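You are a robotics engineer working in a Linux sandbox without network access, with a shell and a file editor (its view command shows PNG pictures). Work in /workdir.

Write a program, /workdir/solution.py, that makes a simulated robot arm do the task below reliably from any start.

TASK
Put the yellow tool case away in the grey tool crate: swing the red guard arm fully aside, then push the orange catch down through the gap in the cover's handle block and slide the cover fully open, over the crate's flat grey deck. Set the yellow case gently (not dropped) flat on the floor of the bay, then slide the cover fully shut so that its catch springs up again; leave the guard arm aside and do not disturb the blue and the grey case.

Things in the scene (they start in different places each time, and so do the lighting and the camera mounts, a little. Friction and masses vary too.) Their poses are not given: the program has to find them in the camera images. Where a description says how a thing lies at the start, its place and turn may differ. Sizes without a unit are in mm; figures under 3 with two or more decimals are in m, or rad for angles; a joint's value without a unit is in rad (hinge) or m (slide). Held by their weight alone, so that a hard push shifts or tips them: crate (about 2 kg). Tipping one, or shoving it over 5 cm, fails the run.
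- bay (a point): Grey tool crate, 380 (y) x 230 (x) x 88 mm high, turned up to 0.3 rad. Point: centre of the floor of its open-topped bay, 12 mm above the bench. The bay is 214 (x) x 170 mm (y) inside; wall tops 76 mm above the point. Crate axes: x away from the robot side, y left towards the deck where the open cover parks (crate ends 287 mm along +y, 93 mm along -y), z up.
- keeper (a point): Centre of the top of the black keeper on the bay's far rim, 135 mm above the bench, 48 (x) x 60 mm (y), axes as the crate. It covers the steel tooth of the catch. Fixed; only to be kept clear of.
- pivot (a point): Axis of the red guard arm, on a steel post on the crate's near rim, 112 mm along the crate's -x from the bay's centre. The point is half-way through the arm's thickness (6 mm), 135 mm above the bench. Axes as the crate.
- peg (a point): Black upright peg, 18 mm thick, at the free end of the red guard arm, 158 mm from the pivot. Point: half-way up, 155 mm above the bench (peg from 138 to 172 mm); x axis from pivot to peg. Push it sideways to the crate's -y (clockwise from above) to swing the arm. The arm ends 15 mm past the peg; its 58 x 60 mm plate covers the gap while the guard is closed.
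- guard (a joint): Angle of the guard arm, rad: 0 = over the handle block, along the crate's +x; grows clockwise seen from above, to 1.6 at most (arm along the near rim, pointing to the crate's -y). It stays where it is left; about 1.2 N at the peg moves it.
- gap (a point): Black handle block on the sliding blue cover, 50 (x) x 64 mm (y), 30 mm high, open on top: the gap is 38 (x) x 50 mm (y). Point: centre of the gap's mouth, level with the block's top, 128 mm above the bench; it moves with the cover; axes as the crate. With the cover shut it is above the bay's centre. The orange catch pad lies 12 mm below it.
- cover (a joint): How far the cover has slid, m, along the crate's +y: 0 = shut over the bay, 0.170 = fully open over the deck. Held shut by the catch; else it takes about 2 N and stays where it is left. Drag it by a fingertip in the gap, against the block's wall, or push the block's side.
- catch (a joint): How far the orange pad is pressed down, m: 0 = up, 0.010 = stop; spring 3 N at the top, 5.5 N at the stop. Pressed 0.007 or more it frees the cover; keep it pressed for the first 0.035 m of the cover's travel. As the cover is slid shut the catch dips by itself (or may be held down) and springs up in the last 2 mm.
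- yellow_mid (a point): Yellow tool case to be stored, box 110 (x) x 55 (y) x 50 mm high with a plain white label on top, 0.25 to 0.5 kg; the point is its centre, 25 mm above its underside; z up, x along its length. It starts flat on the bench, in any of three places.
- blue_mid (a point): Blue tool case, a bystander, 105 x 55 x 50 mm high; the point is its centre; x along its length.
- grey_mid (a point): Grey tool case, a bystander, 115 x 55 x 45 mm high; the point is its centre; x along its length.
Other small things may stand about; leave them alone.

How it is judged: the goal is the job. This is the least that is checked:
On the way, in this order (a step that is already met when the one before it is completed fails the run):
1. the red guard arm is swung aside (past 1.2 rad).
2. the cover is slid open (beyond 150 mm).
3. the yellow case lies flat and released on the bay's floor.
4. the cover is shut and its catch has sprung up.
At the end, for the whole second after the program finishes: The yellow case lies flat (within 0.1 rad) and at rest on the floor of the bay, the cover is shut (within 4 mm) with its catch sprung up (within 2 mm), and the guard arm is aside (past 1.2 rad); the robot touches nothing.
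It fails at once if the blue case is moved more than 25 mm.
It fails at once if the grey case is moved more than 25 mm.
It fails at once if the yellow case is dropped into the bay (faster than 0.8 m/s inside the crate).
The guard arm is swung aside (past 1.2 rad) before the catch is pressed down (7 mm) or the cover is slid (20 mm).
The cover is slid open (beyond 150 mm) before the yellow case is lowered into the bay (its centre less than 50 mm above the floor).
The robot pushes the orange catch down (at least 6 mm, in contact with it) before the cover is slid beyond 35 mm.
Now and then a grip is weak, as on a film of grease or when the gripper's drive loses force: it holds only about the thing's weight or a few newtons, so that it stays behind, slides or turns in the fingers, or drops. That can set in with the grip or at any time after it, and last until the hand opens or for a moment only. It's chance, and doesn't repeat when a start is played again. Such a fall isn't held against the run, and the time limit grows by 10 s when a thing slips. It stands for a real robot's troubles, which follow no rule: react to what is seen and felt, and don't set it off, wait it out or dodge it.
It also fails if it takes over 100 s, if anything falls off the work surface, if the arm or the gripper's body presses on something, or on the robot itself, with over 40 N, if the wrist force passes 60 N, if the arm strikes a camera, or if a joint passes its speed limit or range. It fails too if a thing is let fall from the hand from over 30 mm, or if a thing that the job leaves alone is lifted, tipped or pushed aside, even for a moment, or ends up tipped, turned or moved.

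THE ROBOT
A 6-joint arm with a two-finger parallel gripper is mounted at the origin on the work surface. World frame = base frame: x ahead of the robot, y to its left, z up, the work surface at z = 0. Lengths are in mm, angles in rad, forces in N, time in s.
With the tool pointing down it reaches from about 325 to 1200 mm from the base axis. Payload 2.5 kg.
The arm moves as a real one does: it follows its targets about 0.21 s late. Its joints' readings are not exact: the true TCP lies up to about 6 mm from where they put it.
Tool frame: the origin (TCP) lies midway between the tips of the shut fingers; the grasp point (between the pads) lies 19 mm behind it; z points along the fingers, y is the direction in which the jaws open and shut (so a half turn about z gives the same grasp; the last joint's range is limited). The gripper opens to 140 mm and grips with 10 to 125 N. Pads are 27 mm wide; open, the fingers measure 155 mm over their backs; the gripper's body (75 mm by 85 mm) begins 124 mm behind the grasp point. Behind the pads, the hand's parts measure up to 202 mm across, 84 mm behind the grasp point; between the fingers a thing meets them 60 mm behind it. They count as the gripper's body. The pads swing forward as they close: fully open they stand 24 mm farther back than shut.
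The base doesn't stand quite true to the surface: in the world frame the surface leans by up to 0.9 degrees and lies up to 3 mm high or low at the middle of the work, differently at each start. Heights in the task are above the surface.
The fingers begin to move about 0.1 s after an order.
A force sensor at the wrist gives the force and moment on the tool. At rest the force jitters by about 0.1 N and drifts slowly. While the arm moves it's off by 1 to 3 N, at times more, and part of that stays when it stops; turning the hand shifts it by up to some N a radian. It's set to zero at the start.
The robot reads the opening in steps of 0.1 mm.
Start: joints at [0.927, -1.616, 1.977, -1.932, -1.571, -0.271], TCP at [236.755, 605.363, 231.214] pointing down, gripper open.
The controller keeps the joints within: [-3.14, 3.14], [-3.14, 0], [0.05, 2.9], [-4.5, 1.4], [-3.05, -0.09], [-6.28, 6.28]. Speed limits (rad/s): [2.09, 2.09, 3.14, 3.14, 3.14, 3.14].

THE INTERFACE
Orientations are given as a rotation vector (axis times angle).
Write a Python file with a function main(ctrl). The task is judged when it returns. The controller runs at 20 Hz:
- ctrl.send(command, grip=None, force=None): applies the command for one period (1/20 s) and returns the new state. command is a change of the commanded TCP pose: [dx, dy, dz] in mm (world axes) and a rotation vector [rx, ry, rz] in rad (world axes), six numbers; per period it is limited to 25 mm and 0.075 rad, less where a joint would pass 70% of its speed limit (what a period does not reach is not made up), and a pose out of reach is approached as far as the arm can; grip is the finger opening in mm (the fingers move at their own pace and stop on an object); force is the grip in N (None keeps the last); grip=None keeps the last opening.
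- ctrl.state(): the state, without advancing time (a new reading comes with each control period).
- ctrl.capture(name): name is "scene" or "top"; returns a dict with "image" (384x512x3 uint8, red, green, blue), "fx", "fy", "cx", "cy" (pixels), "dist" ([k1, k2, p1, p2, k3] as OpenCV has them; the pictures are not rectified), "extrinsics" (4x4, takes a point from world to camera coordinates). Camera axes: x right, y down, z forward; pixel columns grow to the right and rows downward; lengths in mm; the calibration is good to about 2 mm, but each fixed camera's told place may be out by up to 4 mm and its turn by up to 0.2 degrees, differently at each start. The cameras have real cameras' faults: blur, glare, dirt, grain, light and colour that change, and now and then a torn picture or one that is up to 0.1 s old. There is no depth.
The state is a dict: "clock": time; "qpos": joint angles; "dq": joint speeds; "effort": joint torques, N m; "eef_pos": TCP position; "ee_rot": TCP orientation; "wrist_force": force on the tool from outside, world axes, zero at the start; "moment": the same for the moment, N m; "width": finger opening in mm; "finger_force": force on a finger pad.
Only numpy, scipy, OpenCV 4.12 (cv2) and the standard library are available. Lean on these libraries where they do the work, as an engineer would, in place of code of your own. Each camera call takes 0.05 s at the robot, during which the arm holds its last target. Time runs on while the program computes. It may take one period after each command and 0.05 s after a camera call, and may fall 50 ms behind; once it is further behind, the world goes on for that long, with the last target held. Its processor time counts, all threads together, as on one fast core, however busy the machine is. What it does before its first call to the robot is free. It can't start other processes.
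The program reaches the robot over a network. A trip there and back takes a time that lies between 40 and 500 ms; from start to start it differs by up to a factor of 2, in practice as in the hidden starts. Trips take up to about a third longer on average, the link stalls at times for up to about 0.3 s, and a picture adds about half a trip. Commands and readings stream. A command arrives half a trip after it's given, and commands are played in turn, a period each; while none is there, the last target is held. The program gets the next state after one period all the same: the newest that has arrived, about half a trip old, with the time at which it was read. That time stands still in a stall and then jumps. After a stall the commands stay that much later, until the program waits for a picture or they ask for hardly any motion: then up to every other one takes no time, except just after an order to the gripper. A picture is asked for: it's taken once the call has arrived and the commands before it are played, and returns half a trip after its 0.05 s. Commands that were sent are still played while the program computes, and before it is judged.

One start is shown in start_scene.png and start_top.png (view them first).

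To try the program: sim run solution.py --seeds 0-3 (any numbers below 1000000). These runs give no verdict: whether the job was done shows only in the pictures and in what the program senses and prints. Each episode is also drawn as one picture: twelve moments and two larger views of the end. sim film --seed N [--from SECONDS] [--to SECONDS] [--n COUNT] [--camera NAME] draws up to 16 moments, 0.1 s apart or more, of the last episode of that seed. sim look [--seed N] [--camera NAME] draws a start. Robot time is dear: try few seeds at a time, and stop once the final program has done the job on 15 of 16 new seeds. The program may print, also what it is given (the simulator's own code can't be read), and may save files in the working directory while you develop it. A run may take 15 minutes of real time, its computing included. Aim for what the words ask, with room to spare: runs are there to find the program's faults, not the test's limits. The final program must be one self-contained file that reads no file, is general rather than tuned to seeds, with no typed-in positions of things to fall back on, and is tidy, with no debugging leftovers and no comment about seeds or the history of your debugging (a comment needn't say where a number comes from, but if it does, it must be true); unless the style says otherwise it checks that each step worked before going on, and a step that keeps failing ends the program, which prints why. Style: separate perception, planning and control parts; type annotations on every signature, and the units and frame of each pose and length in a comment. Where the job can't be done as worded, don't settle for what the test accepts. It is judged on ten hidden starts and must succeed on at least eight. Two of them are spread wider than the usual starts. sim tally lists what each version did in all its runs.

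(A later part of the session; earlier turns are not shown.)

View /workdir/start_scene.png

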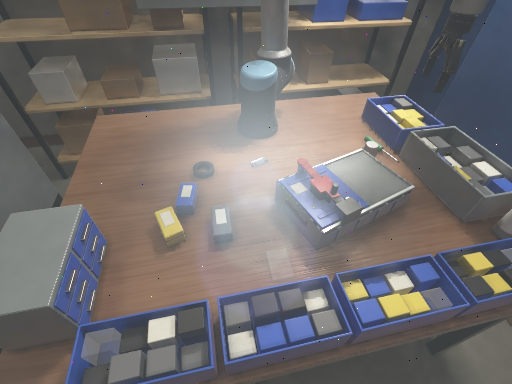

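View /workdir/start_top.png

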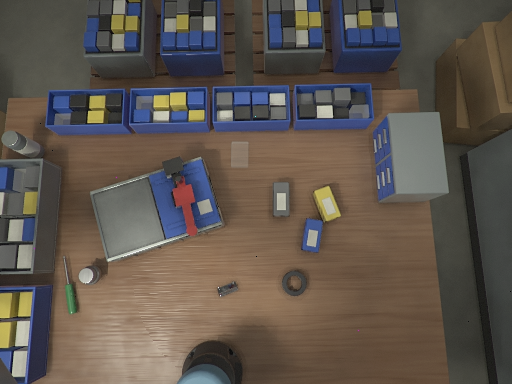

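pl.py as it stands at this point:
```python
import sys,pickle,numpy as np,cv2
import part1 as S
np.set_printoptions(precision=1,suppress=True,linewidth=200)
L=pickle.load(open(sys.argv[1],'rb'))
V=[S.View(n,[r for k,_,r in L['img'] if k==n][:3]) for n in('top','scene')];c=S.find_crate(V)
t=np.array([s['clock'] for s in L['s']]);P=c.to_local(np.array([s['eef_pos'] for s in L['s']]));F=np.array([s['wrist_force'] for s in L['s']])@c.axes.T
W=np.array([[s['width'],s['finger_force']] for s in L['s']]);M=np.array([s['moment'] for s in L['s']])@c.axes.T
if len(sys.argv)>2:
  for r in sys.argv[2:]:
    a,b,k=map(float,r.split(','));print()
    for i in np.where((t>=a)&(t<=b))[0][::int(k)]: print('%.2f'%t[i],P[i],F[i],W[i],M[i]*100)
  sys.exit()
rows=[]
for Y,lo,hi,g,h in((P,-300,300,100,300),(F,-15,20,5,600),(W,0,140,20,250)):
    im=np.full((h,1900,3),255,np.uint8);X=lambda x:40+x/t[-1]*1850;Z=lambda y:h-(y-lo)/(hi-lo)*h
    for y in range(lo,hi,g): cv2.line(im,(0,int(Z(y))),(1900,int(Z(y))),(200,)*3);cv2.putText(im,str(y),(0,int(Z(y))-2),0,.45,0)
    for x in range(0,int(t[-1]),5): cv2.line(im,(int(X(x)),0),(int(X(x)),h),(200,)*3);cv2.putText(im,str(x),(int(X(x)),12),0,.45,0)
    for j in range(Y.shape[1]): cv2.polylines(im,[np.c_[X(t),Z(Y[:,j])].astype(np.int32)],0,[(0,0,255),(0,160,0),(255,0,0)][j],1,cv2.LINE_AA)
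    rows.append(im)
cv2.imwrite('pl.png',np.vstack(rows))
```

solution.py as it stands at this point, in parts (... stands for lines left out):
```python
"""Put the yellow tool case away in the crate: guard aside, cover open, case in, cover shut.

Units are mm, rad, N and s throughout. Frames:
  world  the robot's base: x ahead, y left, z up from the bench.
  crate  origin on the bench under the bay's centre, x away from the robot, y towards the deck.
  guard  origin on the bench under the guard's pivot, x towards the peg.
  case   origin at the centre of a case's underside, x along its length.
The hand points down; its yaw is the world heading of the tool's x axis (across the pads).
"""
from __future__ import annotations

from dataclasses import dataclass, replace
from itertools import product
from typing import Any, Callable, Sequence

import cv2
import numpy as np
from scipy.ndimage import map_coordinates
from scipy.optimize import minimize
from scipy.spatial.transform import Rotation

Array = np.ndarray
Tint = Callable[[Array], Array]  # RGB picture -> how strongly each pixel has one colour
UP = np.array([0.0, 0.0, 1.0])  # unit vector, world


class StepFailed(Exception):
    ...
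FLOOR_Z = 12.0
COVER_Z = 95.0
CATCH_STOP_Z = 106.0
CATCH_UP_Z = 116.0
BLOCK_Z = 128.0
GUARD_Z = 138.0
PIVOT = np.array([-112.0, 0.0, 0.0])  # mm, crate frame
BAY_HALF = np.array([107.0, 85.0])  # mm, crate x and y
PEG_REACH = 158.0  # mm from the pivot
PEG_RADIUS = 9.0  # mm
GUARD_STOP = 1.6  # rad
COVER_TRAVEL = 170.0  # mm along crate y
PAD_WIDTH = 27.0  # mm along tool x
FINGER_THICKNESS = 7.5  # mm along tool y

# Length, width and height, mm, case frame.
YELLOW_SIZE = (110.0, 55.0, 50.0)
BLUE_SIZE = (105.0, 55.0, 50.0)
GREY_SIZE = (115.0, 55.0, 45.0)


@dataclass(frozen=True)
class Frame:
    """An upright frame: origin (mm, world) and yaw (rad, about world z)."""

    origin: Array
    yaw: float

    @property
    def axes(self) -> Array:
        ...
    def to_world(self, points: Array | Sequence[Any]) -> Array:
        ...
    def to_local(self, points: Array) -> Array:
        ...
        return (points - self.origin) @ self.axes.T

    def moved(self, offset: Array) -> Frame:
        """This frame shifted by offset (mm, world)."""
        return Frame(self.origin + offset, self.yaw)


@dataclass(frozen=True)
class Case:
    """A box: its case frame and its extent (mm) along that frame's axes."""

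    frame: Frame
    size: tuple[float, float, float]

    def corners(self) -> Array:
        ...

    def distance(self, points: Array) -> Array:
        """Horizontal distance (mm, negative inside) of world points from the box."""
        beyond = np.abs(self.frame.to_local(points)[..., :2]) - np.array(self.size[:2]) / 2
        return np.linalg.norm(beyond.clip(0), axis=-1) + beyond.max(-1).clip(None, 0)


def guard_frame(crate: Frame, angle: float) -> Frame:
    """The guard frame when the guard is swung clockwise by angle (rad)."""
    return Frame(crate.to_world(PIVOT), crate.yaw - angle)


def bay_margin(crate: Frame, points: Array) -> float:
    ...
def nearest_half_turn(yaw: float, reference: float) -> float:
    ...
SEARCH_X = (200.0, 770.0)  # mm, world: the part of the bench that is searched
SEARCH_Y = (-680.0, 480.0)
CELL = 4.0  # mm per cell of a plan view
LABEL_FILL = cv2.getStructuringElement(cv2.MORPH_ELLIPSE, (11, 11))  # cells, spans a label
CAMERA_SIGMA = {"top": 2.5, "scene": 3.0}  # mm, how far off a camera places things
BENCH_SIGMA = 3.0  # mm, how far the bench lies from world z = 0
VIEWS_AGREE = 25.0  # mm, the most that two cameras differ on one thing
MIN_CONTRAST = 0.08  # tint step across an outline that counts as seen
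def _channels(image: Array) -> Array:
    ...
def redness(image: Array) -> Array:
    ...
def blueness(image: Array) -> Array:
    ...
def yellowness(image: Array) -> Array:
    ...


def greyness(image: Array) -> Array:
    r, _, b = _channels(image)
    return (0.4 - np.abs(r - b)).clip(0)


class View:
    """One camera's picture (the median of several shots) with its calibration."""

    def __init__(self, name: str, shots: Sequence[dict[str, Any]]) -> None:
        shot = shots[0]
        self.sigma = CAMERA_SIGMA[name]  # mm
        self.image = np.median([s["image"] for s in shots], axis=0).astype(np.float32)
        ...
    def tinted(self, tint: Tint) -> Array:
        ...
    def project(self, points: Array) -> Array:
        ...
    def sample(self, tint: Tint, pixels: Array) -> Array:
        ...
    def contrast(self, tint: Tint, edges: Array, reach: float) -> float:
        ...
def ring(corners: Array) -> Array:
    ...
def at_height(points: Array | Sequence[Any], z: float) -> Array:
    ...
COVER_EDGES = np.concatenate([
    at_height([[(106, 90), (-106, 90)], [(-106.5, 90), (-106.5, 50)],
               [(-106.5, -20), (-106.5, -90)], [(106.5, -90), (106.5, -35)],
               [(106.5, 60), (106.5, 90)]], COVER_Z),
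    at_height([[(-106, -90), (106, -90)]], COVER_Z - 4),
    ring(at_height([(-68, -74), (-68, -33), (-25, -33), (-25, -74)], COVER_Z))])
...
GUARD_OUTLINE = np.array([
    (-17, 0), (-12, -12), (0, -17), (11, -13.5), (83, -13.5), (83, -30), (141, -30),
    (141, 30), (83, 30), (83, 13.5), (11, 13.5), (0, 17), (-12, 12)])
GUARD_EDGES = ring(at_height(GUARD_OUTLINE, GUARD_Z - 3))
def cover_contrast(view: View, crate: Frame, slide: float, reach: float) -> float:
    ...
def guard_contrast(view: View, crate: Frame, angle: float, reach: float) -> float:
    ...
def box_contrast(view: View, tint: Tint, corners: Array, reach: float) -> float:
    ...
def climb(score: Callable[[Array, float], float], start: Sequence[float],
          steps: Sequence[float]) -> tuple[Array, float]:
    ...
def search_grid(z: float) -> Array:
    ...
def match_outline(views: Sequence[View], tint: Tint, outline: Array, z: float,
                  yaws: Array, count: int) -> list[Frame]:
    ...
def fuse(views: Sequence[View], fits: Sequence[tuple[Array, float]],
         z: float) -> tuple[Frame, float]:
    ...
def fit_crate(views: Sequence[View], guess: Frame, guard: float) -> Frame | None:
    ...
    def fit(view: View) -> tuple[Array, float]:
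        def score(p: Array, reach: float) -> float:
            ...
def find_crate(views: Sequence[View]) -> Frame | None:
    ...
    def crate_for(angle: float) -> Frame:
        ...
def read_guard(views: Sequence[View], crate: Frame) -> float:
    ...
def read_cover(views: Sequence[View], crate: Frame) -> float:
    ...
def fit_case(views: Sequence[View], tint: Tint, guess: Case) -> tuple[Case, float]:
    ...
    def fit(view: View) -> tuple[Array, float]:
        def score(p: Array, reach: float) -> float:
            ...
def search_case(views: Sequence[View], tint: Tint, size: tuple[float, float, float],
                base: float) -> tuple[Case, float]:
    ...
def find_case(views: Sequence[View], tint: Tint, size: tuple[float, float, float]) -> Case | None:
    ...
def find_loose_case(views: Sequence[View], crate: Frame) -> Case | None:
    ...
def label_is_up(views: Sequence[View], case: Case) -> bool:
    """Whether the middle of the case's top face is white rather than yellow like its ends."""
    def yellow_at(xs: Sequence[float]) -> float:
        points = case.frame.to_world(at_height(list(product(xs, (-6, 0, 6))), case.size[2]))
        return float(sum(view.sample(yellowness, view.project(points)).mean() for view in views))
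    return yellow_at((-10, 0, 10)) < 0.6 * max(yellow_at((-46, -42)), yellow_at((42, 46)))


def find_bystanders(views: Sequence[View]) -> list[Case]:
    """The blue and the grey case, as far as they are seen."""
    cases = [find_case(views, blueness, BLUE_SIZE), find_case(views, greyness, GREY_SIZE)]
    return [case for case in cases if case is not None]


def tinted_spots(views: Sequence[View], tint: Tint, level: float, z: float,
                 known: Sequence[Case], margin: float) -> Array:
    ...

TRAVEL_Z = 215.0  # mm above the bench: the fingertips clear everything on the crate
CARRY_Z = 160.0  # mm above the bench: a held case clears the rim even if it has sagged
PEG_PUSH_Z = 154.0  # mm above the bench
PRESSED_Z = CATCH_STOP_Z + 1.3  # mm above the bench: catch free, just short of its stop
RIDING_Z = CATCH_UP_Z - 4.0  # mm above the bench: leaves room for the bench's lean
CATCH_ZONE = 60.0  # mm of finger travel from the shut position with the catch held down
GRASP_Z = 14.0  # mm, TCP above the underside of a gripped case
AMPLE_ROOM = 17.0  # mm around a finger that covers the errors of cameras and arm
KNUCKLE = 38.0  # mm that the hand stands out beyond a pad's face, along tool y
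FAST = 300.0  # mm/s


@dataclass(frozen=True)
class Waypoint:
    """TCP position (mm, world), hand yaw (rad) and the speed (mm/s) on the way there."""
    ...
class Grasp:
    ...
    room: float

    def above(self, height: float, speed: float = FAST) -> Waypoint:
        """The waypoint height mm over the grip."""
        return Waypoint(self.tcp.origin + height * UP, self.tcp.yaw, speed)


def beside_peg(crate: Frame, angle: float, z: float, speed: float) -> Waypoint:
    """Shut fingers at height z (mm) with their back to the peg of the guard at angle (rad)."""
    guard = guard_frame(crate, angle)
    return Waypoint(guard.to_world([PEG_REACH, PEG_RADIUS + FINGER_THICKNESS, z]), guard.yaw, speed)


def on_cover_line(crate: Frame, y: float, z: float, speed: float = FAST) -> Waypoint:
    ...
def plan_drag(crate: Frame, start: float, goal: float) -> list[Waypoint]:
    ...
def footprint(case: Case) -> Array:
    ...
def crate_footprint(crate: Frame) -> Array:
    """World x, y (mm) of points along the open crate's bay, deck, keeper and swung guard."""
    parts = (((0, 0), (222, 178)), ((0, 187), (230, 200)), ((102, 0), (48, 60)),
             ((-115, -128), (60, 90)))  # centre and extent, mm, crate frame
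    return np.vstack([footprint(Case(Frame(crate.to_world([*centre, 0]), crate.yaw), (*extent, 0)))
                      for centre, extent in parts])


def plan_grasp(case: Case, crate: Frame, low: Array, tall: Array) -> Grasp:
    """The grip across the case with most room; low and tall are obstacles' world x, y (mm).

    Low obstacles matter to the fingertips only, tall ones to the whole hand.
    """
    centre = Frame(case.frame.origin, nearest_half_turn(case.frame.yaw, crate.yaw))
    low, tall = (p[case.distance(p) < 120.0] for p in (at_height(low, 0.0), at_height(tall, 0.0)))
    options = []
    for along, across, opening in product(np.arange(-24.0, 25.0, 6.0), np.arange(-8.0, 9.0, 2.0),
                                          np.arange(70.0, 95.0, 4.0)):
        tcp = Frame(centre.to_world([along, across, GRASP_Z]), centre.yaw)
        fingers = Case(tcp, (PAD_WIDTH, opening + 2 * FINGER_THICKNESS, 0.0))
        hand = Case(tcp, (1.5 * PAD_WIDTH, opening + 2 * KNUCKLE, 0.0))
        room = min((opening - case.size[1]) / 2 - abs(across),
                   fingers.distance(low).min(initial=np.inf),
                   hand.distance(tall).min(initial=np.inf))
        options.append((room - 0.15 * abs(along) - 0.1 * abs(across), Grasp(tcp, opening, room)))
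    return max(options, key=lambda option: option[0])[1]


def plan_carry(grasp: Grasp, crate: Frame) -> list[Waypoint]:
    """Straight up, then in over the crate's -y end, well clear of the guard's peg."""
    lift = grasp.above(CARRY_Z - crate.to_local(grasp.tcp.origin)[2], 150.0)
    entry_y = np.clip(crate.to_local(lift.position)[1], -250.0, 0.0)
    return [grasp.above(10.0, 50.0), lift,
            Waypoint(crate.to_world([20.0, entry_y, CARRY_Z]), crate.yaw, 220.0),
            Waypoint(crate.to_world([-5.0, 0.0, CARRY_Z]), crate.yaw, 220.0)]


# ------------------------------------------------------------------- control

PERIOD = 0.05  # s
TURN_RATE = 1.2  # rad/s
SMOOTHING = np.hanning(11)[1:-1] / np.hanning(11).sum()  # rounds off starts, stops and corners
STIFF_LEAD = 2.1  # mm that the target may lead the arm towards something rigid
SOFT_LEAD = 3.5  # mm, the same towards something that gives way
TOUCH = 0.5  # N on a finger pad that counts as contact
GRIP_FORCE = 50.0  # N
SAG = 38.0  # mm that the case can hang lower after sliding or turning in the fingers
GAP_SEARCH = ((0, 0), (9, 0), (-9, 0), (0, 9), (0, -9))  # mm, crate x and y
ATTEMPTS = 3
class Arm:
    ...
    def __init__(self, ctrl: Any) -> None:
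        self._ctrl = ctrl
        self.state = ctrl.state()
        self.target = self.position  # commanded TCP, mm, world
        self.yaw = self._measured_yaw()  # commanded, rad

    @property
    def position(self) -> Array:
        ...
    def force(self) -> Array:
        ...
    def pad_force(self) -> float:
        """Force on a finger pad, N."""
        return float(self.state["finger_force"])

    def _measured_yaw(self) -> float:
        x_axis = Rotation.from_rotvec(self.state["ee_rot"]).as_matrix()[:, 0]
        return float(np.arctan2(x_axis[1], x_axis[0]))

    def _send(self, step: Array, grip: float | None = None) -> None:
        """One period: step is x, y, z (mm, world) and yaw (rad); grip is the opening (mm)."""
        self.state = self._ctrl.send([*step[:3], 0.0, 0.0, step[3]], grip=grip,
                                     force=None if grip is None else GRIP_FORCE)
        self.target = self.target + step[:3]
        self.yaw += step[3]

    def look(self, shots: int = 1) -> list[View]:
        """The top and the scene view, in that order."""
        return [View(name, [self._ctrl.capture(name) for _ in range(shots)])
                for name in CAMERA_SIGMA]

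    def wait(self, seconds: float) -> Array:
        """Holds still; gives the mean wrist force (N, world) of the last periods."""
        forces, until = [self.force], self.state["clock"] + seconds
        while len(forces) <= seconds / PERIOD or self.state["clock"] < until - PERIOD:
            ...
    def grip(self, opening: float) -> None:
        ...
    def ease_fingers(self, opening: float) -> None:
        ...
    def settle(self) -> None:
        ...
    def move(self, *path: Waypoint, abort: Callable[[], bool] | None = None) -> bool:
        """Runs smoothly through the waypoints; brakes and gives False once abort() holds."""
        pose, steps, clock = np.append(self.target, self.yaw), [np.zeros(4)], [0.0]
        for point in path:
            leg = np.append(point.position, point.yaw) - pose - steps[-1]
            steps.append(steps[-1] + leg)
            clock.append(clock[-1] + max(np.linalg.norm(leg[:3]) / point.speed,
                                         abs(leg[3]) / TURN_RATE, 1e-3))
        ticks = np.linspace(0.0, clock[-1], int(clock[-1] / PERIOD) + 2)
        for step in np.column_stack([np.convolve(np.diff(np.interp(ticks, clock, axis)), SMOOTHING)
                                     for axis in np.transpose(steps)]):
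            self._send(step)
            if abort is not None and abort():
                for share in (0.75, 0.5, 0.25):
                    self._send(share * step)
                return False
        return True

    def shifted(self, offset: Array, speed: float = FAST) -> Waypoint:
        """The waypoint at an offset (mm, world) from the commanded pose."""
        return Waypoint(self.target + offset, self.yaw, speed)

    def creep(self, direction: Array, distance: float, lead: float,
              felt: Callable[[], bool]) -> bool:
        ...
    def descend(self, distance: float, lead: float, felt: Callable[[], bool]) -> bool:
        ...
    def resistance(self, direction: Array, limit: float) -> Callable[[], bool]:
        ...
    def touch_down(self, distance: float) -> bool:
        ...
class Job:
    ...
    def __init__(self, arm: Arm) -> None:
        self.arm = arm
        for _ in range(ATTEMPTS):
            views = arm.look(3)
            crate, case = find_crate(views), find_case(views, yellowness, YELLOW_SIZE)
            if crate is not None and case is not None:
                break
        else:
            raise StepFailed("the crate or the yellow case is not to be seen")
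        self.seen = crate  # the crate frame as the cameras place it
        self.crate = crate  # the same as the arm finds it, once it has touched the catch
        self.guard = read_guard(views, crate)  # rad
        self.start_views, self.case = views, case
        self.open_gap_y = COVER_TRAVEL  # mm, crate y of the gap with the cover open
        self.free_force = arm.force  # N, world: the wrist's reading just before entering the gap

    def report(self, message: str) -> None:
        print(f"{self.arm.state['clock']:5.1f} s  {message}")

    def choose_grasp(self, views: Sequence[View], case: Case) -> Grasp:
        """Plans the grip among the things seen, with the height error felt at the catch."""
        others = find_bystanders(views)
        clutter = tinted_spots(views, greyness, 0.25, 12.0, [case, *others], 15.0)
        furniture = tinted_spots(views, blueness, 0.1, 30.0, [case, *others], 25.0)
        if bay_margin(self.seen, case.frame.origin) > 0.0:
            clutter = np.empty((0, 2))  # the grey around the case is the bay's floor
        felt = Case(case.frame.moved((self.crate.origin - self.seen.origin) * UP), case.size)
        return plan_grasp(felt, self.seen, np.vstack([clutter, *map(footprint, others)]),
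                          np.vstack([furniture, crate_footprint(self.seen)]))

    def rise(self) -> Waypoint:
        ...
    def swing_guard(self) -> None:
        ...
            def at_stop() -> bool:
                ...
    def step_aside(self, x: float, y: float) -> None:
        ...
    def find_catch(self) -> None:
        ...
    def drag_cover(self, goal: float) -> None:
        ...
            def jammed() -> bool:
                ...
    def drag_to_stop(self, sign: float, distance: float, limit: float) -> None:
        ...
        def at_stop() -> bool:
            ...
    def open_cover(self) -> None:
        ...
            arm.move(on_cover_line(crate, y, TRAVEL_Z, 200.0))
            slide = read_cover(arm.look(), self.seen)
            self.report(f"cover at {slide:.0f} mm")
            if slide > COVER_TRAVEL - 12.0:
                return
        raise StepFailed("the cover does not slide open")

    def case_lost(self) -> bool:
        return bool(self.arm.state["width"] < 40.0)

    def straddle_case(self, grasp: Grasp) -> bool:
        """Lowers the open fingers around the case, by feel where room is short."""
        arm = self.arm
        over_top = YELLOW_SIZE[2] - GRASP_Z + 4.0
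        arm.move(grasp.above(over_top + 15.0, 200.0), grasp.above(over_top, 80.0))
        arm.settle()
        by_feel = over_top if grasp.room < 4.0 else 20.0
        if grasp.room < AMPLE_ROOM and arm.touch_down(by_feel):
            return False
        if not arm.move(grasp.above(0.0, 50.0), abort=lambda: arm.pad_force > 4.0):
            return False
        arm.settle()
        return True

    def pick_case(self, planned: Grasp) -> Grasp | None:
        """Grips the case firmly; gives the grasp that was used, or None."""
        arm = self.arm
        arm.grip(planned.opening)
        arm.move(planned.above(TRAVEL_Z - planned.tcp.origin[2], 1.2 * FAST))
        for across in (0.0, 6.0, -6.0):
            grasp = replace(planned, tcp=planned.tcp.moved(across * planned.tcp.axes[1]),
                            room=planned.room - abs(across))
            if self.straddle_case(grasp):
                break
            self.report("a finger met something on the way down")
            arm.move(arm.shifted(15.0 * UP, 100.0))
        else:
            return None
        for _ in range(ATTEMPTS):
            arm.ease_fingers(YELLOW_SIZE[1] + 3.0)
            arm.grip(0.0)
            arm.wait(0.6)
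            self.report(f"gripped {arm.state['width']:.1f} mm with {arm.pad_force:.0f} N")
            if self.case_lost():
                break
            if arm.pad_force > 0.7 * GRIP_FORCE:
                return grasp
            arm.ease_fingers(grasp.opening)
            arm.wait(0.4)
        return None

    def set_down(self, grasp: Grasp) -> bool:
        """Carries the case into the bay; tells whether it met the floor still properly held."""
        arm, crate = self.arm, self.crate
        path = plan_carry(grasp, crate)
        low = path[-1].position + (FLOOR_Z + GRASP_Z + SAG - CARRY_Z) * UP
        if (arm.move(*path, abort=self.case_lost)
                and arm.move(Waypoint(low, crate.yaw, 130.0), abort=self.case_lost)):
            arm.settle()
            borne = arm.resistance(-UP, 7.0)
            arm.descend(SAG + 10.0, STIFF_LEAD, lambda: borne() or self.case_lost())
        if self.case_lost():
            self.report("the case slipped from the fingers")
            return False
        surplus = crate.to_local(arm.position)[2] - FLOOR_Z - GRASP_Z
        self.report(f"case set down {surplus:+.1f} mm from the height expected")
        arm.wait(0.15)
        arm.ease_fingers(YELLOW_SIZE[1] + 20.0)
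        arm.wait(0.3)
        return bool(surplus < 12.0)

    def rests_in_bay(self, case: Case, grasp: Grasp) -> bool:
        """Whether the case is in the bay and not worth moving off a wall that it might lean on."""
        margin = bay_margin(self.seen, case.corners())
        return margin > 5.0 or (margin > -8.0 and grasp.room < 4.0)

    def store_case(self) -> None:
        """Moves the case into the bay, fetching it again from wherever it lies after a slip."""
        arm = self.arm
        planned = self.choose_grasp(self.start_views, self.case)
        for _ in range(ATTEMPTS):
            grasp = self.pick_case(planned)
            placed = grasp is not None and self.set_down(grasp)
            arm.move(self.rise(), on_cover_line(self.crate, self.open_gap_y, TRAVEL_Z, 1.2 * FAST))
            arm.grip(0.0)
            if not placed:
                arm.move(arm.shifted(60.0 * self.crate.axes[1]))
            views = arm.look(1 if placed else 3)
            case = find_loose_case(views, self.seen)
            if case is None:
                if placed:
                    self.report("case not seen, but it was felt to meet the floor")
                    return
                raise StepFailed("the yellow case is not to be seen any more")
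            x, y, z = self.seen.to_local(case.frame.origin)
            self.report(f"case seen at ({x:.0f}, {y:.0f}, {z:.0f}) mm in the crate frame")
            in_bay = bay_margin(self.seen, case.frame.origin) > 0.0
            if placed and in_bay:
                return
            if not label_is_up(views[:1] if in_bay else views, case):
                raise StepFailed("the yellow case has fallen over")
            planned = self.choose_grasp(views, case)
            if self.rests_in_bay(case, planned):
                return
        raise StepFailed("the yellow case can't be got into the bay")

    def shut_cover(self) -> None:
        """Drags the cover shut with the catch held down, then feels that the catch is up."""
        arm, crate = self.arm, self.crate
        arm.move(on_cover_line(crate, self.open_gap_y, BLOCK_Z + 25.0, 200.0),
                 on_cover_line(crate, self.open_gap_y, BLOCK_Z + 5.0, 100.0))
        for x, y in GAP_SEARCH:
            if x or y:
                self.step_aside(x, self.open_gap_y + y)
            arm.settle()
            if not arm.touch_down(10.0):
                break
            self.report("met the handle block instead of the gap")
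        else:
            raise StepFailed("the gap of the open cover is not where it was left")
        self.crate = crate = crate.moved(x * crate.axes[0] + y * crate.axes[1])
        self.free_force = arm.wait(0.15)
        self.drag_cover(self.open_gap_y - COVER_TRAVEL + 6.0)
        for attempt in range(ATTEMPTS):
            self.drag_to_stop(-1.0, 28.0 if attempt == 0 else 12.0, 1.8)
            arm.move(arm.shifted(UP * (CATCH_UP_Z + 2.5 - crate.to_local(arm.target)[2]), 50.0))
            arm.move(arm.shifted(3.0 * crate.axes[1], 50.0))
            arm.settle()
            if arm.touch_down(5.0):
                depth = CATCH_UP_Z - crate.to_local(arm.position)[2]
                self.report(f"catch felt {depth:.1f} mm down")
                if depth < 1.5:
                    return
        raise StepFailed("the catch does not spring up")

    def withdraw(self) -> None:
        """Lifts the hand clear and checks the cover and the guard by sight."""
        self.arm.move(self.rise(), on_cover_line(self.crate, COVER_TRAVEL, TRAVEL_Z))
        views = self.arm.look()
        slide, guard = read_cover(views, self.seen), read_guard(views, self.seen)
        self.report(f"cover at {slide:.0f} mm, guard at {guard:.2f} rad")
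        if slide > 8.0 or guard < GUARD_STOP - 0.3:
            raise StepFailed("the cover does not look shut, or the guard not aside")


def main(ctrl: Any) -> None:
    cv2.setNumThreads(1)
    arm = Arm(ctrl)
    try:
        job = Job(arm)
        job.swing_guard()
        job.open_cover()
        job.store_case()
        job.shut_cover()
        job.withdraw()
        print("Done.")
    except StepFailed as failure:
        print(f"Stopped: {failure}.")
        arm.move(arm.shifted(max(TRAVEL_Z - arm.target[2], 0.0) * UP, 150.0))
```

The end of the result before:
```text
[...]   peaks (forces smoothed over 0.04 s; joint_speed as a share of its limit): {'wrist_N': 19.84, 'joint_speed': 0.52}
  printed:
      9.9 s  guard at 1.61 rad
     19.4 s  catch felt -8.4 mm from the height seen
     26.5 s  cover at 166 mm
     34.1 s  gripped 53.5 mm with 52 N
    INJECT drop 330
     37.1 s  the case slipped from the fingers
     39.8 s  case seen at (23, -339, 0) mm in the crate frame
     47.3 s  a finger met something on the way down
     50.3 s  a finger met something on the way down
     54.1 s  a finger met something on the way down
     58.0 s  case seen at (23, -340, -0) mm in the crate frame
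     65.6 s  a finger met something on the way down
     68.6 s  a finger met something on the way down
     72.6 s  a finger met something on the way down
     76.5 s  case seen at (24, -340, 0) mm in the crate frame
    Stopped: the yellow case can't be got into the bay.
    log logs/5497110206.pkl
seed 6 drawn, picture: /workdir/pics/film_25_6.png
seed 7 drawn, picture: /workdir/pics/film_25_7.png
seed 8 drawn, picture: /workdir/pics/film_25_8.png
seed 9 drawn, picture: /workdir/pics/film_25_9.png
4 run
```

```bash
cd /workdir; python3 - <<'E'
import pickle,cv2,numpy as np
R=[]
for f in '5480691073 5465188400 5477764326 5497110206'.split():
    I=pickle.load(open(f'/workdir/logs/{f}.pkl','rb'))['img']
    R.append(np.hstack([I[10][2]['image'][140:260,130:370],I[13][2]['image'][140:260,140:380]]))
cv2.imwrite('/workdir/z.png',cv2.resize(np.vstack(R)[...,::-1],None,fx=3.4,fy=3.4,interpolation=cv2.INTER_CUBIC))
E
python3 pl.py logs/5497110206.pkl 46.8,47.8,3 49.9,50.8,3 53.7,54.5,3
```

View /workdir/z.png

```text

46.80 [  23.3 -331.5   42.1] [-0.5 -0.4 -0.1] [70.  0.] [1.6 2.  0.1]
46.97 [  23.3 -331.5   41.2] [-0.3 -0.5 -0.2] [70.  0.] [3.6 0.3 0.3]
47.12 [  23.3 -331.5   40.3] [-0.5 -0.4  0.2] [70.  0.] [2.8 1.5 0.7]
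47.27 [  23.3 -331.5   39.4] [-0.8 -0.4  2.3] [70.   1.3] [-3.9 19.  -0. ]
47.42 [  23.6 -331.8   39. ] [-6.   1.6 15.6] [70.   7.8] [ 26.3 207.5 -22.1]
47.57 [  23.6 -331.7   39.3] [-1.1  0.3  4.8] [70.   2.4] [15.8 28.  -0.3]
47.72 [  23.2 -331.5   40.6] [-0.5 -0.3 -0.4] [70.  0.] [2.5 1.1 1.6]

49.92 [  23.8 -325.5   40.9] [-0.5 -0.5  0.1] [70.  0.] [ 2.  0. -0.]
50.06 [  23.8 -325.5   40. ] [-0.6 -0.4  0. ] [70.  0.] [2.2 0.1 1.5]
50.22 [  23.8 -325.6   39.2] [-4.1  0.9  8.6] [70.   4.3] [ 18.7 141.3 -13.5]
50.37 [  24.3 -325.9   39. ] [-6.9  2.7 20. ] [70.  10.1] [ 40.6 245.5 -24.4]
50.52 [  24.2 -325.8   39.3] [ 0.3 -0.2  3.2] [70.   1.6] [ -4.3 -28.    5. ]
50.67 [  23.7 -325.5   41. ] [-0.3 -0.6 -0.6] [70.  0.] [1.4 1.3 1.1]

53.72 [  22.7 -337.5   36.4] [-0.5 -0.6 -0.2] [70.  0.] [1.1 1.  1.1]
53.86 [  22.7 -337.5   35.6] [-0.7 -0.2  0.1] [70.  0.] [2.4 0.2 0.1]
54.02 [  22.7 -337.5   34.6] [-0.4 -0.6 -0.3] [70.  0.] [2.8 1.1 0.9]
54.17 [  23.  -337.7   34.1] [-5.   2.  14.2] [70.   7.1] [ 30.9 173.6 -19.4]
54.32 [  23.2 -337.8   34.2] [-1.7  0.6  7.8] [70.   3.8] [13.9 49.9 -3.9]
54.45 [  22.8 -337.5   34.9] [-0.5 -0.5 -0.3] [70.  0.] [3.2 1.1 1.6]
```

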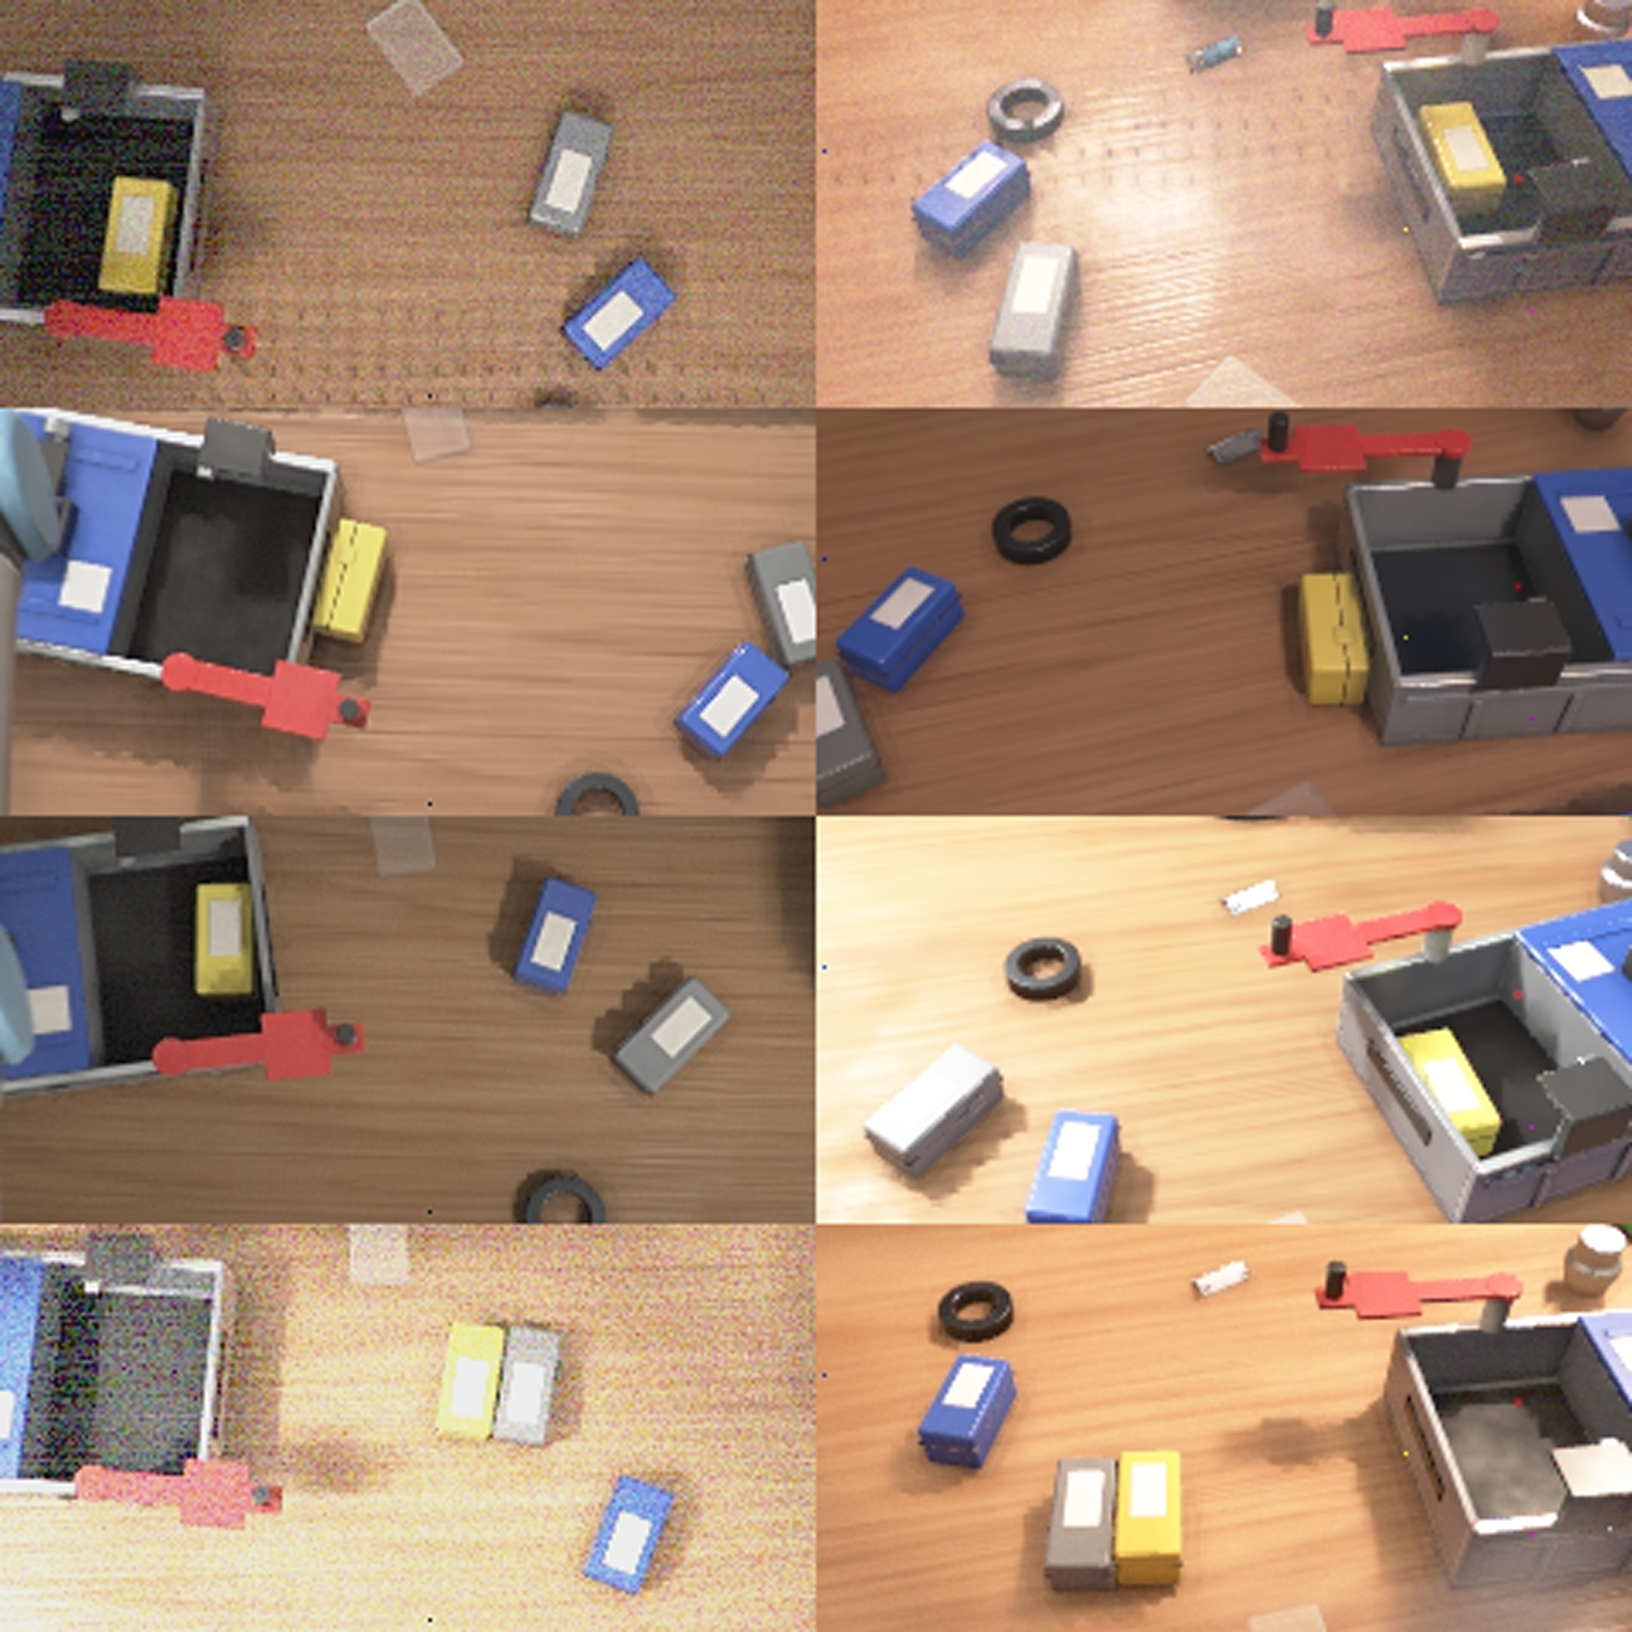

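```bash
cd /workdir; cat > seam.py <<'E'
import pickle,sys,numpy as np,solution as S
np.set_printoptions(precision=0,suppress=True,linewidth=200)
I=pickle.load(open(sys.argv[1],'rb'))['img'];k=int(sys.argv[2])
V0=[S.View('top',[i[2] for i in I[:3]]),S.View('scene',[i[2] for i in I[3:6]])];c=S.find_crate(V0)
V=[S.View('top',[i[2] for i in I[k:k+3]]),S.View('scene',[i[2] for i in I[k+3:k+6]])]
y=S.find_loose_case(V,c);print(y,c);ys=np.arange(-24,25,2.);print(ys)
for v in V:
    f,q=S.fit_case([v],S.yellowness,S.Case(y.frame,(110,50,55)));print(c.to_local(f.frame.origin),q)
    P=S.at_height(np.stack(np.meshgrid(np.arange(-45,46,3.),ys),-1),55)
    print(v.sample(lambda im:im[...,:2].mean(-1),v.project(f.frame.to_world(P))).mean(1))
E
python3 seam.py logs/5465188400.pkl 10; grep -n "np.zeros(4)\|np.append" solution.py
```

```text
Case(frame=Frame(origin=array([558., -34.,   3.]), yaw=-0.226167325423458), size=(110.0, 55.0, 50.0)) Frame(origin=array([558.,  79.,   3.]), yaw=-0.15825815860505035)
[-24. -22. -20. -18. -16. -14. -12. -10.  -8.  -6.  -4.  -2.   0.   2.   4.   6.   8.  10.  12.  14.  16.  18.  20.  22.  24.]
[  18. -119.    1.] 0.178102063776664
[219. 229. 231. 231. 231. 231. 230. 230. 230. 229. 228. 226. 220. 208. 206. 216. 220. 220. 214. 204. 189. 164. 132. 102.  85.]
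[  17. -117.    1.] 0.09698673219778245
[147. 166. 177. 181. 182. 182. 182. 182. 182. 181. 180. 178. 174. 167. 157. 160. 165. 166. 161. 154. 146. 137. 120.  97.  75.]
562:            self._send(np.zeros(4))
568:        self._send(np.zeros(4), opening)
581:            self._send(np.zeros(4))
587:        pose, steps, clock = np.append(self.target, self.yaw), [np.zeros(4)], [0.0]
589:            leg = np.append(point.position, point.yaw) - pose - steps[-1]
622:            self._send(np.append(direction * np.clip(allowed, 0.0, lead / 6), 0.0))
629:        self._send(np.append((self.position - self.target) * UP, 0.0))
726:            touched = Frame(np.append(arm.target[:2], arm.position[2] - CATCH_UP_Z), self.crate.yaw)
```

```bash
cd /workdir; cp solution.py v2.py; python3 - <<'E'
s=open('solution.py').read()
def rep(a,b):
    global s
    assert s.count(a)==1,(s.count(a),a); s=s.replace(a,b)
def between(a,b,new):
    global s
    i=s.index(a);j=s.index(b,i);s=s[:i]+new+s[j:]
rep("The hand points down; its yaw is the world heading of the tool's x axis (across the pads).",
"The hand's yaw is the world heading of the tool's x axis (across the pads). Its tilt is the lean\nof the wrist towards that heading, about the line between the pads; at 0 the hand points down.")
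rep("from scipy.spatial.transform","from scipy.spatial import KDTree\nfrom scipy.spatial.transform")
rep("BLUE_SIZE = ","YELLOW_ON_SIDE = (110.0, 50.0, 55.0)\nBLUE_SIZE = ")
rep('''def guard_frame(''','''@dataclass(frozen=True)
class Obstacles:
    """World x, y (mm) of things in the way of the fingertips (low) or the whole hand (tall)."""

    low: Array
    tall: Array


def guard_frame(''')
rep('''def find_bystanders''','''def lying_on_side(views: Sequence[View], case: Case) -> Case:
    """The case taken as lying on its side, framed so that its label faces the frame's +y.

    The dark seam of its lid runs along the upper face, off centre towards the label.
    """
    across = np.arange(-16.0, 17.0)
    face = at_height(list(product(np.arange(-45.0, 46.0, 3.0), across)), YELLOW_ON_SIDE[2])
    seam = 0.0
    for view in views:
        fitted, _ = fit_case([view], yellowness, Case(case.frame, YELLOW_ON_SIDE))
        shades = view.sample(brightness, view.project(fitted.frame.to_world(face)))
        profile = shades.reshape(-1, len(across)).mean(0)
        dip = np.minimum(profile[:-10], profile[10:]) - profile[5:-5]
        seam += across[5 + dip.argmax()] * max(dip.max(), 0.0)
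    return Case(Frame(case.frame.origin, case.frame.yaw + np.pi * (seam < 0)), YELLOW_ON_SIDE)


def find_bystanders''')
rep('''class View:''','''def brightness(image: Array) -> Array:
    return image.mean(-1) / 255.0


class View:''')
rep("GRASP_Z = 14.0  # mm, TCP above the underside of a gripped case","TIP_Z = 16.5  # mm, fingertips above the underside of a gripped case\nROLL_TILT = 0.6  # rad that the hand leans to either side to roll a case over\nMAX_OPENING = 140.0  # mm")
between("@dataclass(frozen=True)\nclass Waypoint","def beside_peg",'''def setback(opening: float) -> float:
    """How far (mm) the fingertips stand behind the TCP at an opening (mm)."""
    return 24.0 * (opening / MAX_OPENING) ** 2.4


@dataclass(frozen=True)
class Waypoint:
    """TCP position (mm, world), hand yaw and tilt (rad), and the speed (mm/s) on the way there."""

    position: Array
    yaw: float
    speed: float = FAST
    tilt: float = 0.0


@dataclass(frozen=True)
class Grasp:
    """A grip from above."""

    tcp: Frame  # world
    width: float  # mm between the gripped faces
    opening: float  # mm, on the way down
    room: float  # mm, the least clearance on the way down

    @property
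    def height(self) -> float:
        """TCP above the case's underside, mm."""
        return TIP_Z - setback(self.width)

    def above(self, height: float, speed: float = FAST) -> Waypoint:
        """The waypoint height mm over the grip."""
        return Waypoint(self.tcp.origin + height * UP, self.tcp.yaw, speed)


''')
between("def plan_grasp","def plan_carry",'''def plan_grasp(case: Case, obstacles: Obstacles, hand_yaw: float, by_ends: bool = False) -> Grasp:
    """The grip on the case's sides, or ends, with most room and a yaw near hand_yaw (rad)."""
    length, width = case.size[1::-1] if by_ends else case.size[:2]
    centre = Frame(case.frame.origin,
                   nearest_half_turn(case.frame.yaw + by_ends * np.pi / 2, hand_yaw))
    low, tall = (points[case.distance(points) < 120.0]
                 for points in (at_height(obstacles.low, 0.0), at_height(obstacles.tall, 0.0)))
    options = []
    for along, across, opening in product(np.linspace(-0.22, 0.22, 9) * length, range(-8, 9, 2),
                                          np.linspace(width + 15, min(width + 39, MAX_OPENING), 7)):
        tcp = Frame(centre.to_world([along, across, TIP_Z - setback(width)]), centre.yaw)
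        fingers = Case(tcp, (PAD_WIDTH, opening + 2 * FINGER_THICKNESS, 0.0))
        hand = Case(tcp, (1.5 * PAD_WIDTH, 0.8 * opening + 2 * KNUCKLE, 0.0))
        room = min((opening - width) / 2 - abs(across),
                   fingers.distance(low).min(initial=np.inf),
                   hand.distance(tall).min(initial=np.inf))
        options.append((room - 0.15 * abs(along) - 0.1 * abs(across),
                        Grasp(tcp, width, opening, room)))
    return max(options, key=lambda option: option[0])[1]


def plan_clear_spot(case: Case, crate: Frame, obstacles: Obstacles) -> Frame:
    """A roomy place on the bench near the case: a case frame that points away from the robot."""
    spots = search_grid(crate.origin[2])[::3, ::3].reshape(-1, 3)
    reach = np.linalg.norm(spots, axis=1)
    spots = spots[(reach > 430.0) & (reach < 720.0) & (crate.to_local(spots)[:, 1] < -BAY_HALF[1])]
    room = np.minimum(KDTree(obstacles.low).query(spots[:, :2])[0] - 100.0,
                      KDTree(obstacles.tall).query(spots[:, :2])[0] - 160.0).clip(None, 10.0)
    spot = spots[np.argmax(room - 0.05 * np.linalg.norm(spots - case.frame.origin, axis=1))]
    return Frame(spot, float(np.arctan2(spot[1], spot[0])))


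def leaning_on_ends(centre: Array, yaw: float, tilt: float, speed: float) -> Waypoint:
    """The hand at yaw and tilt (rad) with its pads over the ends of a case (centre: mm, world)."""
    along_fingers = np.array([-np.sin(tilt), 0.0, -np.cos(tilt)])
    tcp = Frame(centre, yaw).to_world((setback(YELLOW_SIZE[0]) + 9.0) * along_fingers)
    return Waypoint(tcp, yaw, speed, tilt)


''')
rep("KNUCKLE = 38.0  # mm that the hand stands out beyond a pad's face, along tool y","KNUCKLE = 46.0  # mm, half the shut hand's span along tool y")
rep("TURN_RATE = 1.2  # rad/s","TURN_RATE = 1.2  # rad/s\nTILT_RATE = 0.7  # rad/s")
between("    def _send(","    def look(",'''    def _send(self, step: Array, grip: float | None = None) -> None:
        """One period: step is x, y, z (mm, world), yaw and tilt (rad); grip the opening (mm)."""
        before = Rotation.from_euler("ZY", [self.yaw, self.tilt])
        self.target = self.target + step[:3]
        self.yaw += step[3]
        self.tilt += step[4]
        turn = Rotation.from_euler("ZY", [self.yaw, self.tilt]) * before.inv()
        self.state = self._ctrl.send([*step[:3], *turn.as_rotvec()], grip=grip,
                                     force=None if grip is None else GRIP_FORCE)

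''')
rep("# commanded, rad\n","# commanded, rad\n        self.tilt = 0.0  # commanded, rad\n")
s=s.replace("np.zeros(4)","np.zeros(5)")
rep("pose, steps, clock = np.append(self.target, self.yaw), [np.zeros(5)], [0.0]","pose, steps, clock = np.r_[self.target, self.yaw, self.tilt], [np.zeros(5)], [0.0]")
rep("np.append(point.position, point.yaw)","np.r_[point.position, point.yaw, point.tilt]")
rep("abs(leg[3]) / TURN_RATE, 1e-3","abs(leg[3]) / TURN_RATE, abs(leg[4]) / TILT_RATE, 1e-3")
rep("np.append(direction * np.clip(allowed, 0.0, lead / 6), 0.0)","np.r_[direction * np.clip(allowed, 0.0, lead / 6), 0.0, 0.0]")
rep("np.append((self.position - self.target) * UP, 0.0)","np.r_[(self.position - self.target) * UP, 0.0, 0.0]")
rep("Waypoint(self.target + offset, self.yaw, speed)","Waypoint(self.target + offset, self.yaw, speed, self.tilt)")
rep("        self.start_views, self.case = views, case\n","        self.case = case  # the yellow case as last seen\n        self.obstacles = self.survey(views)\n        self.held_width = 0.0  # mm between the faces last gripped\n")
between("    def choose_grasp","    def rise",'''    def survey(self, views: Sequence[View]) -> Obstacles:
        """The things around the yellow case."""
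        others = find_bystanders(views)
        clutter = tinted_spots(views, greyness, 0.25, 12.0, [self.case, *others], 15.0)
        furniture = tinted_spots(views, blueness, 0.1, 30.0, [self.case, *others], 25.0)
        off_crate = self.seen.to_local(at_height(clutter, 0.0))[:, 1] < -BAY_HALF[1] - 10.0
        return Obstacles(np.vstack([clutter[off_crate], *map(footprint, others)]),
                         np.vstack([furniture, crate_footprint(self.seen)]))

    def case_for_arm(self) -> Case:
        """The yellow case as last seen, corrected by the height error felt at the catch."""
        error = (self.crate.origin - self.seen.origin) * UP
        return Case(self.case.frame.moved(error), self.case.size)

''')
between("    def case_lost","    def shut_cover",'''    def case_lost(self) -> bool:
        return bool(self.arm.state["width"] < self.held_width - 12.0)

    def straddle(self, planned: Grasp) -> Grasp | None:
        """Lowers the open fingers around the case, by feel where room is short.

        Gives the grasp that was reached, or None if the way is blocked.
        """
        arm = self.arm
        over_top = 62.0 - setback(planned.opening) - planned.height  # mm above the grip
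        for across in (0.0, 6.0, -6.0):
            grasp = replace(planned, tcp=planned.tcp.moved(across * planned.tcp.axes[1]),
                            room=planned.room - abs(across))
            arm.move(grasp.above(over_top + 15.0, 200.0), grasp.above(over_top, 80.0))
            arm.settle()
            by_feel = over_top if grasp.room < TIGHT_ROOM else 24.0
            blocked = grasp.room < AMPLE_ROOM and arm.touch_down(by_feel)
            if not blocked and arm.move(grasp.above(0.0, 50.0), abort=lambda: arm.pad_force > 4.0):
                arm.settle()
                return grasp
            self.report("a finger met something on the way down")
            arm.move(arm.shifted(15.0 * UP, 100.0))
        return None

    def clamp(self, grasp: Grasp) -> bool:
        """Shuts the fingers on the case, anew if the grip feels weak; tells whether it is firm."""
        arm = self.arm
        self.held_width = grasp.width
        for _ in range(ATTEMPTS):
            arm.ease_fingers(grasp.width + 3.0)
            arm.grip(grasp.width - 30.0)
            arm.wait(0.6)
            self.report(f"gripped {arm.state['width']:.1f} mm with {arm.pad_force:.0f} N")
            if self.case_lost():
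                break
            if arm.pad_force > 0.7 * GRIP_FORCE:
                return True
            self.release(grasp.opening)
        return False

    def release(self, opening: float) -> None:
        """Opens the fingers to opening (mm)."""
        self.arm.wait(0.15)
        self.arm.ease_fingers(opening)
        self.arm.wait(0.3)

    def pick(self, planned: Grasp) -> Grasp | None:
        """Goes to the case and grips it; gives the grasp that was used, or None."""
        arm = self.arm
        arm.grip(planned.opening)
        arm.move(planned.above(arm.target[2] - planned.tcp.origin[2], 1.2 * FAST))
        grasp = self.straddle(planned)
        return grasp if grasp is not None and self.clamp(grasp) else None

    def carry_and_land(self, path: Sequence[Waypoint], reach: float) -> bool:
        """Carries the case along the path, then lowers it up to reach (mm) until it is borne.

        Tells whether it is still in the fingers.
        """
        arm = self.arm
        if arm.move(*path, abort=self.case_lost):
            arm.settle()
            borne = arm.resistance(-UP, 7.0)
            arm.descend(reach, STIFF_LEAD, lambda: borne() or self.case_lost())
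        if self.case_lost():
            self.report("the case slipped from the fingers")
        return not self.case_lost()

    def set_in_bay(self, grasp: Grasp) -> bool:
        """Sets the held case down in the bay; tells whether it met the floor as expected."""
        path = plan_carry(grasp, self.crate)
        on_floor = FLOOR_Z + grasp.height  # mm, crate z of the TCP
        path.append(Waypoint(path[-1].position + (on_floor + SAG - CARRY_Z) * UP,
                             self.crate.yaw, 120.0))
        if not self.carry_and_land(path, SAG + 10.0):
            return False
        surplus = self.crate.to_local(self.arm.position)[2] - on_floor
        self.report(f"case set down {surplus:+.1f} mm from the height expected")
        self.release(grasp.width + 20.0)
        return bool(surplus < 12.0)

    def move_to_clear_spot(self, case: Case, planned: Grasp) -> Case | None:
        """Moves the case to where the hand has room; gives its new pose, or None."""
        spot = plan_clear_spot(case, self.crate, self.obstacles)
        grasp = self.pick(planned)
        if grasp is None:
            return None
        turn = nearest_half_turn(spot.yaw - case.frame.yaw, 0.0)
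        spot = Frame(spot.origin, case.frame.yaw + turn)
        there = replace(grasp, tcp=Frame(spot.to_world(case.frame.to_local(grasp.tcp.origin)),
                                         grasp.tcp.yaw + turn))
        path = [grasp.above(10.0, 50.0), self.rise(), there.above(TRAVEL_Z - grasp.height),
                there.above(50.0, 200.0), there.above(14.0, 60.0)]
        if not self.carry_and_land(path, 24.0):
            return None
        self.release(min(grasp.width + 39.0, MAX_OPENING))
        self.report("case moved to a clear spot")
        return Case(spot, case.size)

    def roll_upright(self, case: Case) -> Case | None:
        """Rolls the case just let go of from its side onto its base; gives its new pose or None."""
        arm = self.arm
        ends = plan_grasp(case, self.obstacles, arm.yaw, by_ends=True)
        if self.held_width != ends.width:
            arm.move(arm.shifted(60.0 * UP, 150.0))
            arm.grip(ends.opening)
            arm.move(ends.above(70.0))
            if self.straddle(replace(ends, room=AMPLE_ROOM)) is None:
                return None
        yaw, centre = ends.tcp.yaw, case.frame.to_world([0.0, 0.0, case.size[2] / 2])
        tilt = ROLL_TILT * np.sign(ends.tcp.axes[0] @ case.frame.axes[1])  # over the label
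        arm.move(*(leaning_on_ends(centre, yaw, t, 60.0) for t in np.linspace(0.0, tilt, 5)))
        arm.settle()
        path = [leaning_on_ends(centre + 20.0 * UP, yaw, t, 60.0)
                for t in np.linspace(tilt, -tilt, 9)]
        path.append(leaning_on_ends(centre + 12.0 * UP, yaw, -tilt, 40.0))
        rolled = self.clamp(ends) and self.carry_and_land(path, 14.0)
        self.release(MAX_OPENING)
        arm.move(arm.shifted(30.0 * UP, 100.0), ends.above(85.0, 150.0))
        if not rolled:
            return None
        self.report("case rolled over")
        return Case(case.frame.moved(-ROLL_SHIFT * case.frame.axes[1]), YELLOW_SIZE)

    def fetch_case(self) -> Grasp | None:
        """Grips the case by its sides, having freed it and stood it upright where need be."""
        case: Case | None = self.case_for_arm()
        sides, ends = (plan_grasp(case, self.obstacles, self.crate.yaw, by_ends)
                       for by_ends in (False, True))
        cramped = sides.room < min(TIGHT_ROOM, ends.room)
        if case.size == YELLOW_ON_SIDE:
            by_ends = cramped or ends.room > TIGHT_ROOM
            case = self.move_to_clear_spot(case, ends if by_ends else sides)
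            case = case and self.roll_upright(case)
        elif cramped:
            case = self.move_to_clear_spot(case, ends)
            self.arm.move(self.arm.shifted(85.0 * UP, 150.0))
        return case and self.pick(plan_grasp(case, self.obstacles, self.crate.yaw))

    def rests_in_bay(self) -> bool:
        """Whether the case is in the bay, free of the walls or too close to one to be moved."""
        margin = bay_margin(self.seen, self.case.corners())
        room = plan_grasp(self.case, self.obstacles, self.crate.yaw).room
        return margin > 5.0 or (margin > -8.0 and room < TIGHT_ROOM)

    def store_case(self) -> None:
        """Moves the case into the bay, fetching it again from wherever it lies after a slip."""
        arm = self.arm
        for _ in range(ATTEMPTS):
            grasp = self.fetch_case()
            placed = grasp is not None and self.set_in_bay(grasp)
            lookout = self.open_gap_y + (0.0 if placed else 60.0)  # mm, crate y
            arm.move(self.rise(), on_cover_line(self.crate, lookout, TRAVEL_Z, 1.2 * FAST))
            arm.grip(0.0)
            views = arm.look(1 if placed else 3)
            case = find_loose_case(views, self.seen)
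            if case is None:
                if placed:
                    self.report("case not seen, but it was felt to meet the floor")
                    return
                raise StepFailed("the yellow case is not to be seen any more")
            x, y, z = self.seen.to_local(case.frame.origin)
            in_bay = bay_margin(self.seen, case.frame.origin) > 0.0
            upright = label_is_up(views[:1] if in_bay else views, case)
            self.report(f"case seen {'upright' if upright else 'fallen over'} "
                        f"at ({x:.0f}, {y:.0f}, {z:.0f}) mm in the crate frame")
            if placed and in_bay and upright:
                return
            self.case = case if upright else lying_on_side(views, case)
            self.obstacles = self.survey(views)
            if upright and self.rests_in_bay():
                return
        raise StepFailed("the yellow case can't be got into the bay")

''')
rep("KNUCKLE = ","TIGHT_ROOM = 4.0  # mm around a finger below which it is likely to touch\nKNUCKLE = ")
rep("MAX_OPENING = ","ROLL_SHIFT = 11.0  # mm that the case moves on as it then settles on its base\nMAX_OPENING = ")
open('solution.py','w').write(s)
E
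cat solution.py inj.py wrap.py > dev_drop.py; sim run dev_drop.py --seeds 7,9
```

```text
seed 7: ran (61.08 s, 1.73 s of it while the program computed)
  peaks (forces smoothed over 0.04 s; joint_speed as a share of its limit): {'wrist_N': 19.13, 'joint_speed': 0.45}
  printed:
     10.1 s  guard at 1.61 rad
     18.4 s  catch felt -2.1 mm from the height seen
     25.1 s  cover at 172 mm
     32.0 s  gripped 53.3 mm with 52 N
     42.9 s  case set down +3.5 mm from the height expected
     46.3 s  case seen upright at (-5, 1, 12) mm in the crate frame
     57.8 s  catch felt -0.1 mm down
     59.2 s  cover at 0 mm, guard at 1.60 rad
    Done.
    log logs/6642824592.pkl
seed 9: ran (64.16 s, 1.85 s of it while the program computed)
  peaks (forces smoothed over 0.04 s; joint_speed as a share of its limit): {'wrist_N': 15.99, 'joint_speed': 0.44}
  printed:
     10.4 s  guard at 1.61 rad
     19.8 s  catch felt -8.7 mm from the height seen
     26.9 s  cover at 166 mm
     34.1 s  gripped 53.5 mm with 52 N
     45.8 s  case set down -1.1 mm from the height expected
     49.2 s  case seen upright at (4, 9, 12) mm in the crate frame
     60.8 s  catch felt -0.3 mm down
     62.3 s  cover at -1 mm, guard at 1.60 rad
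    Done.
    log logs/6645902902.pkl
seed 7 drawn, picture: /workdir/pics/film_27_7.png
seed 9 drawn, picture: /workdir/pics/film_27_9.png
2 run
```

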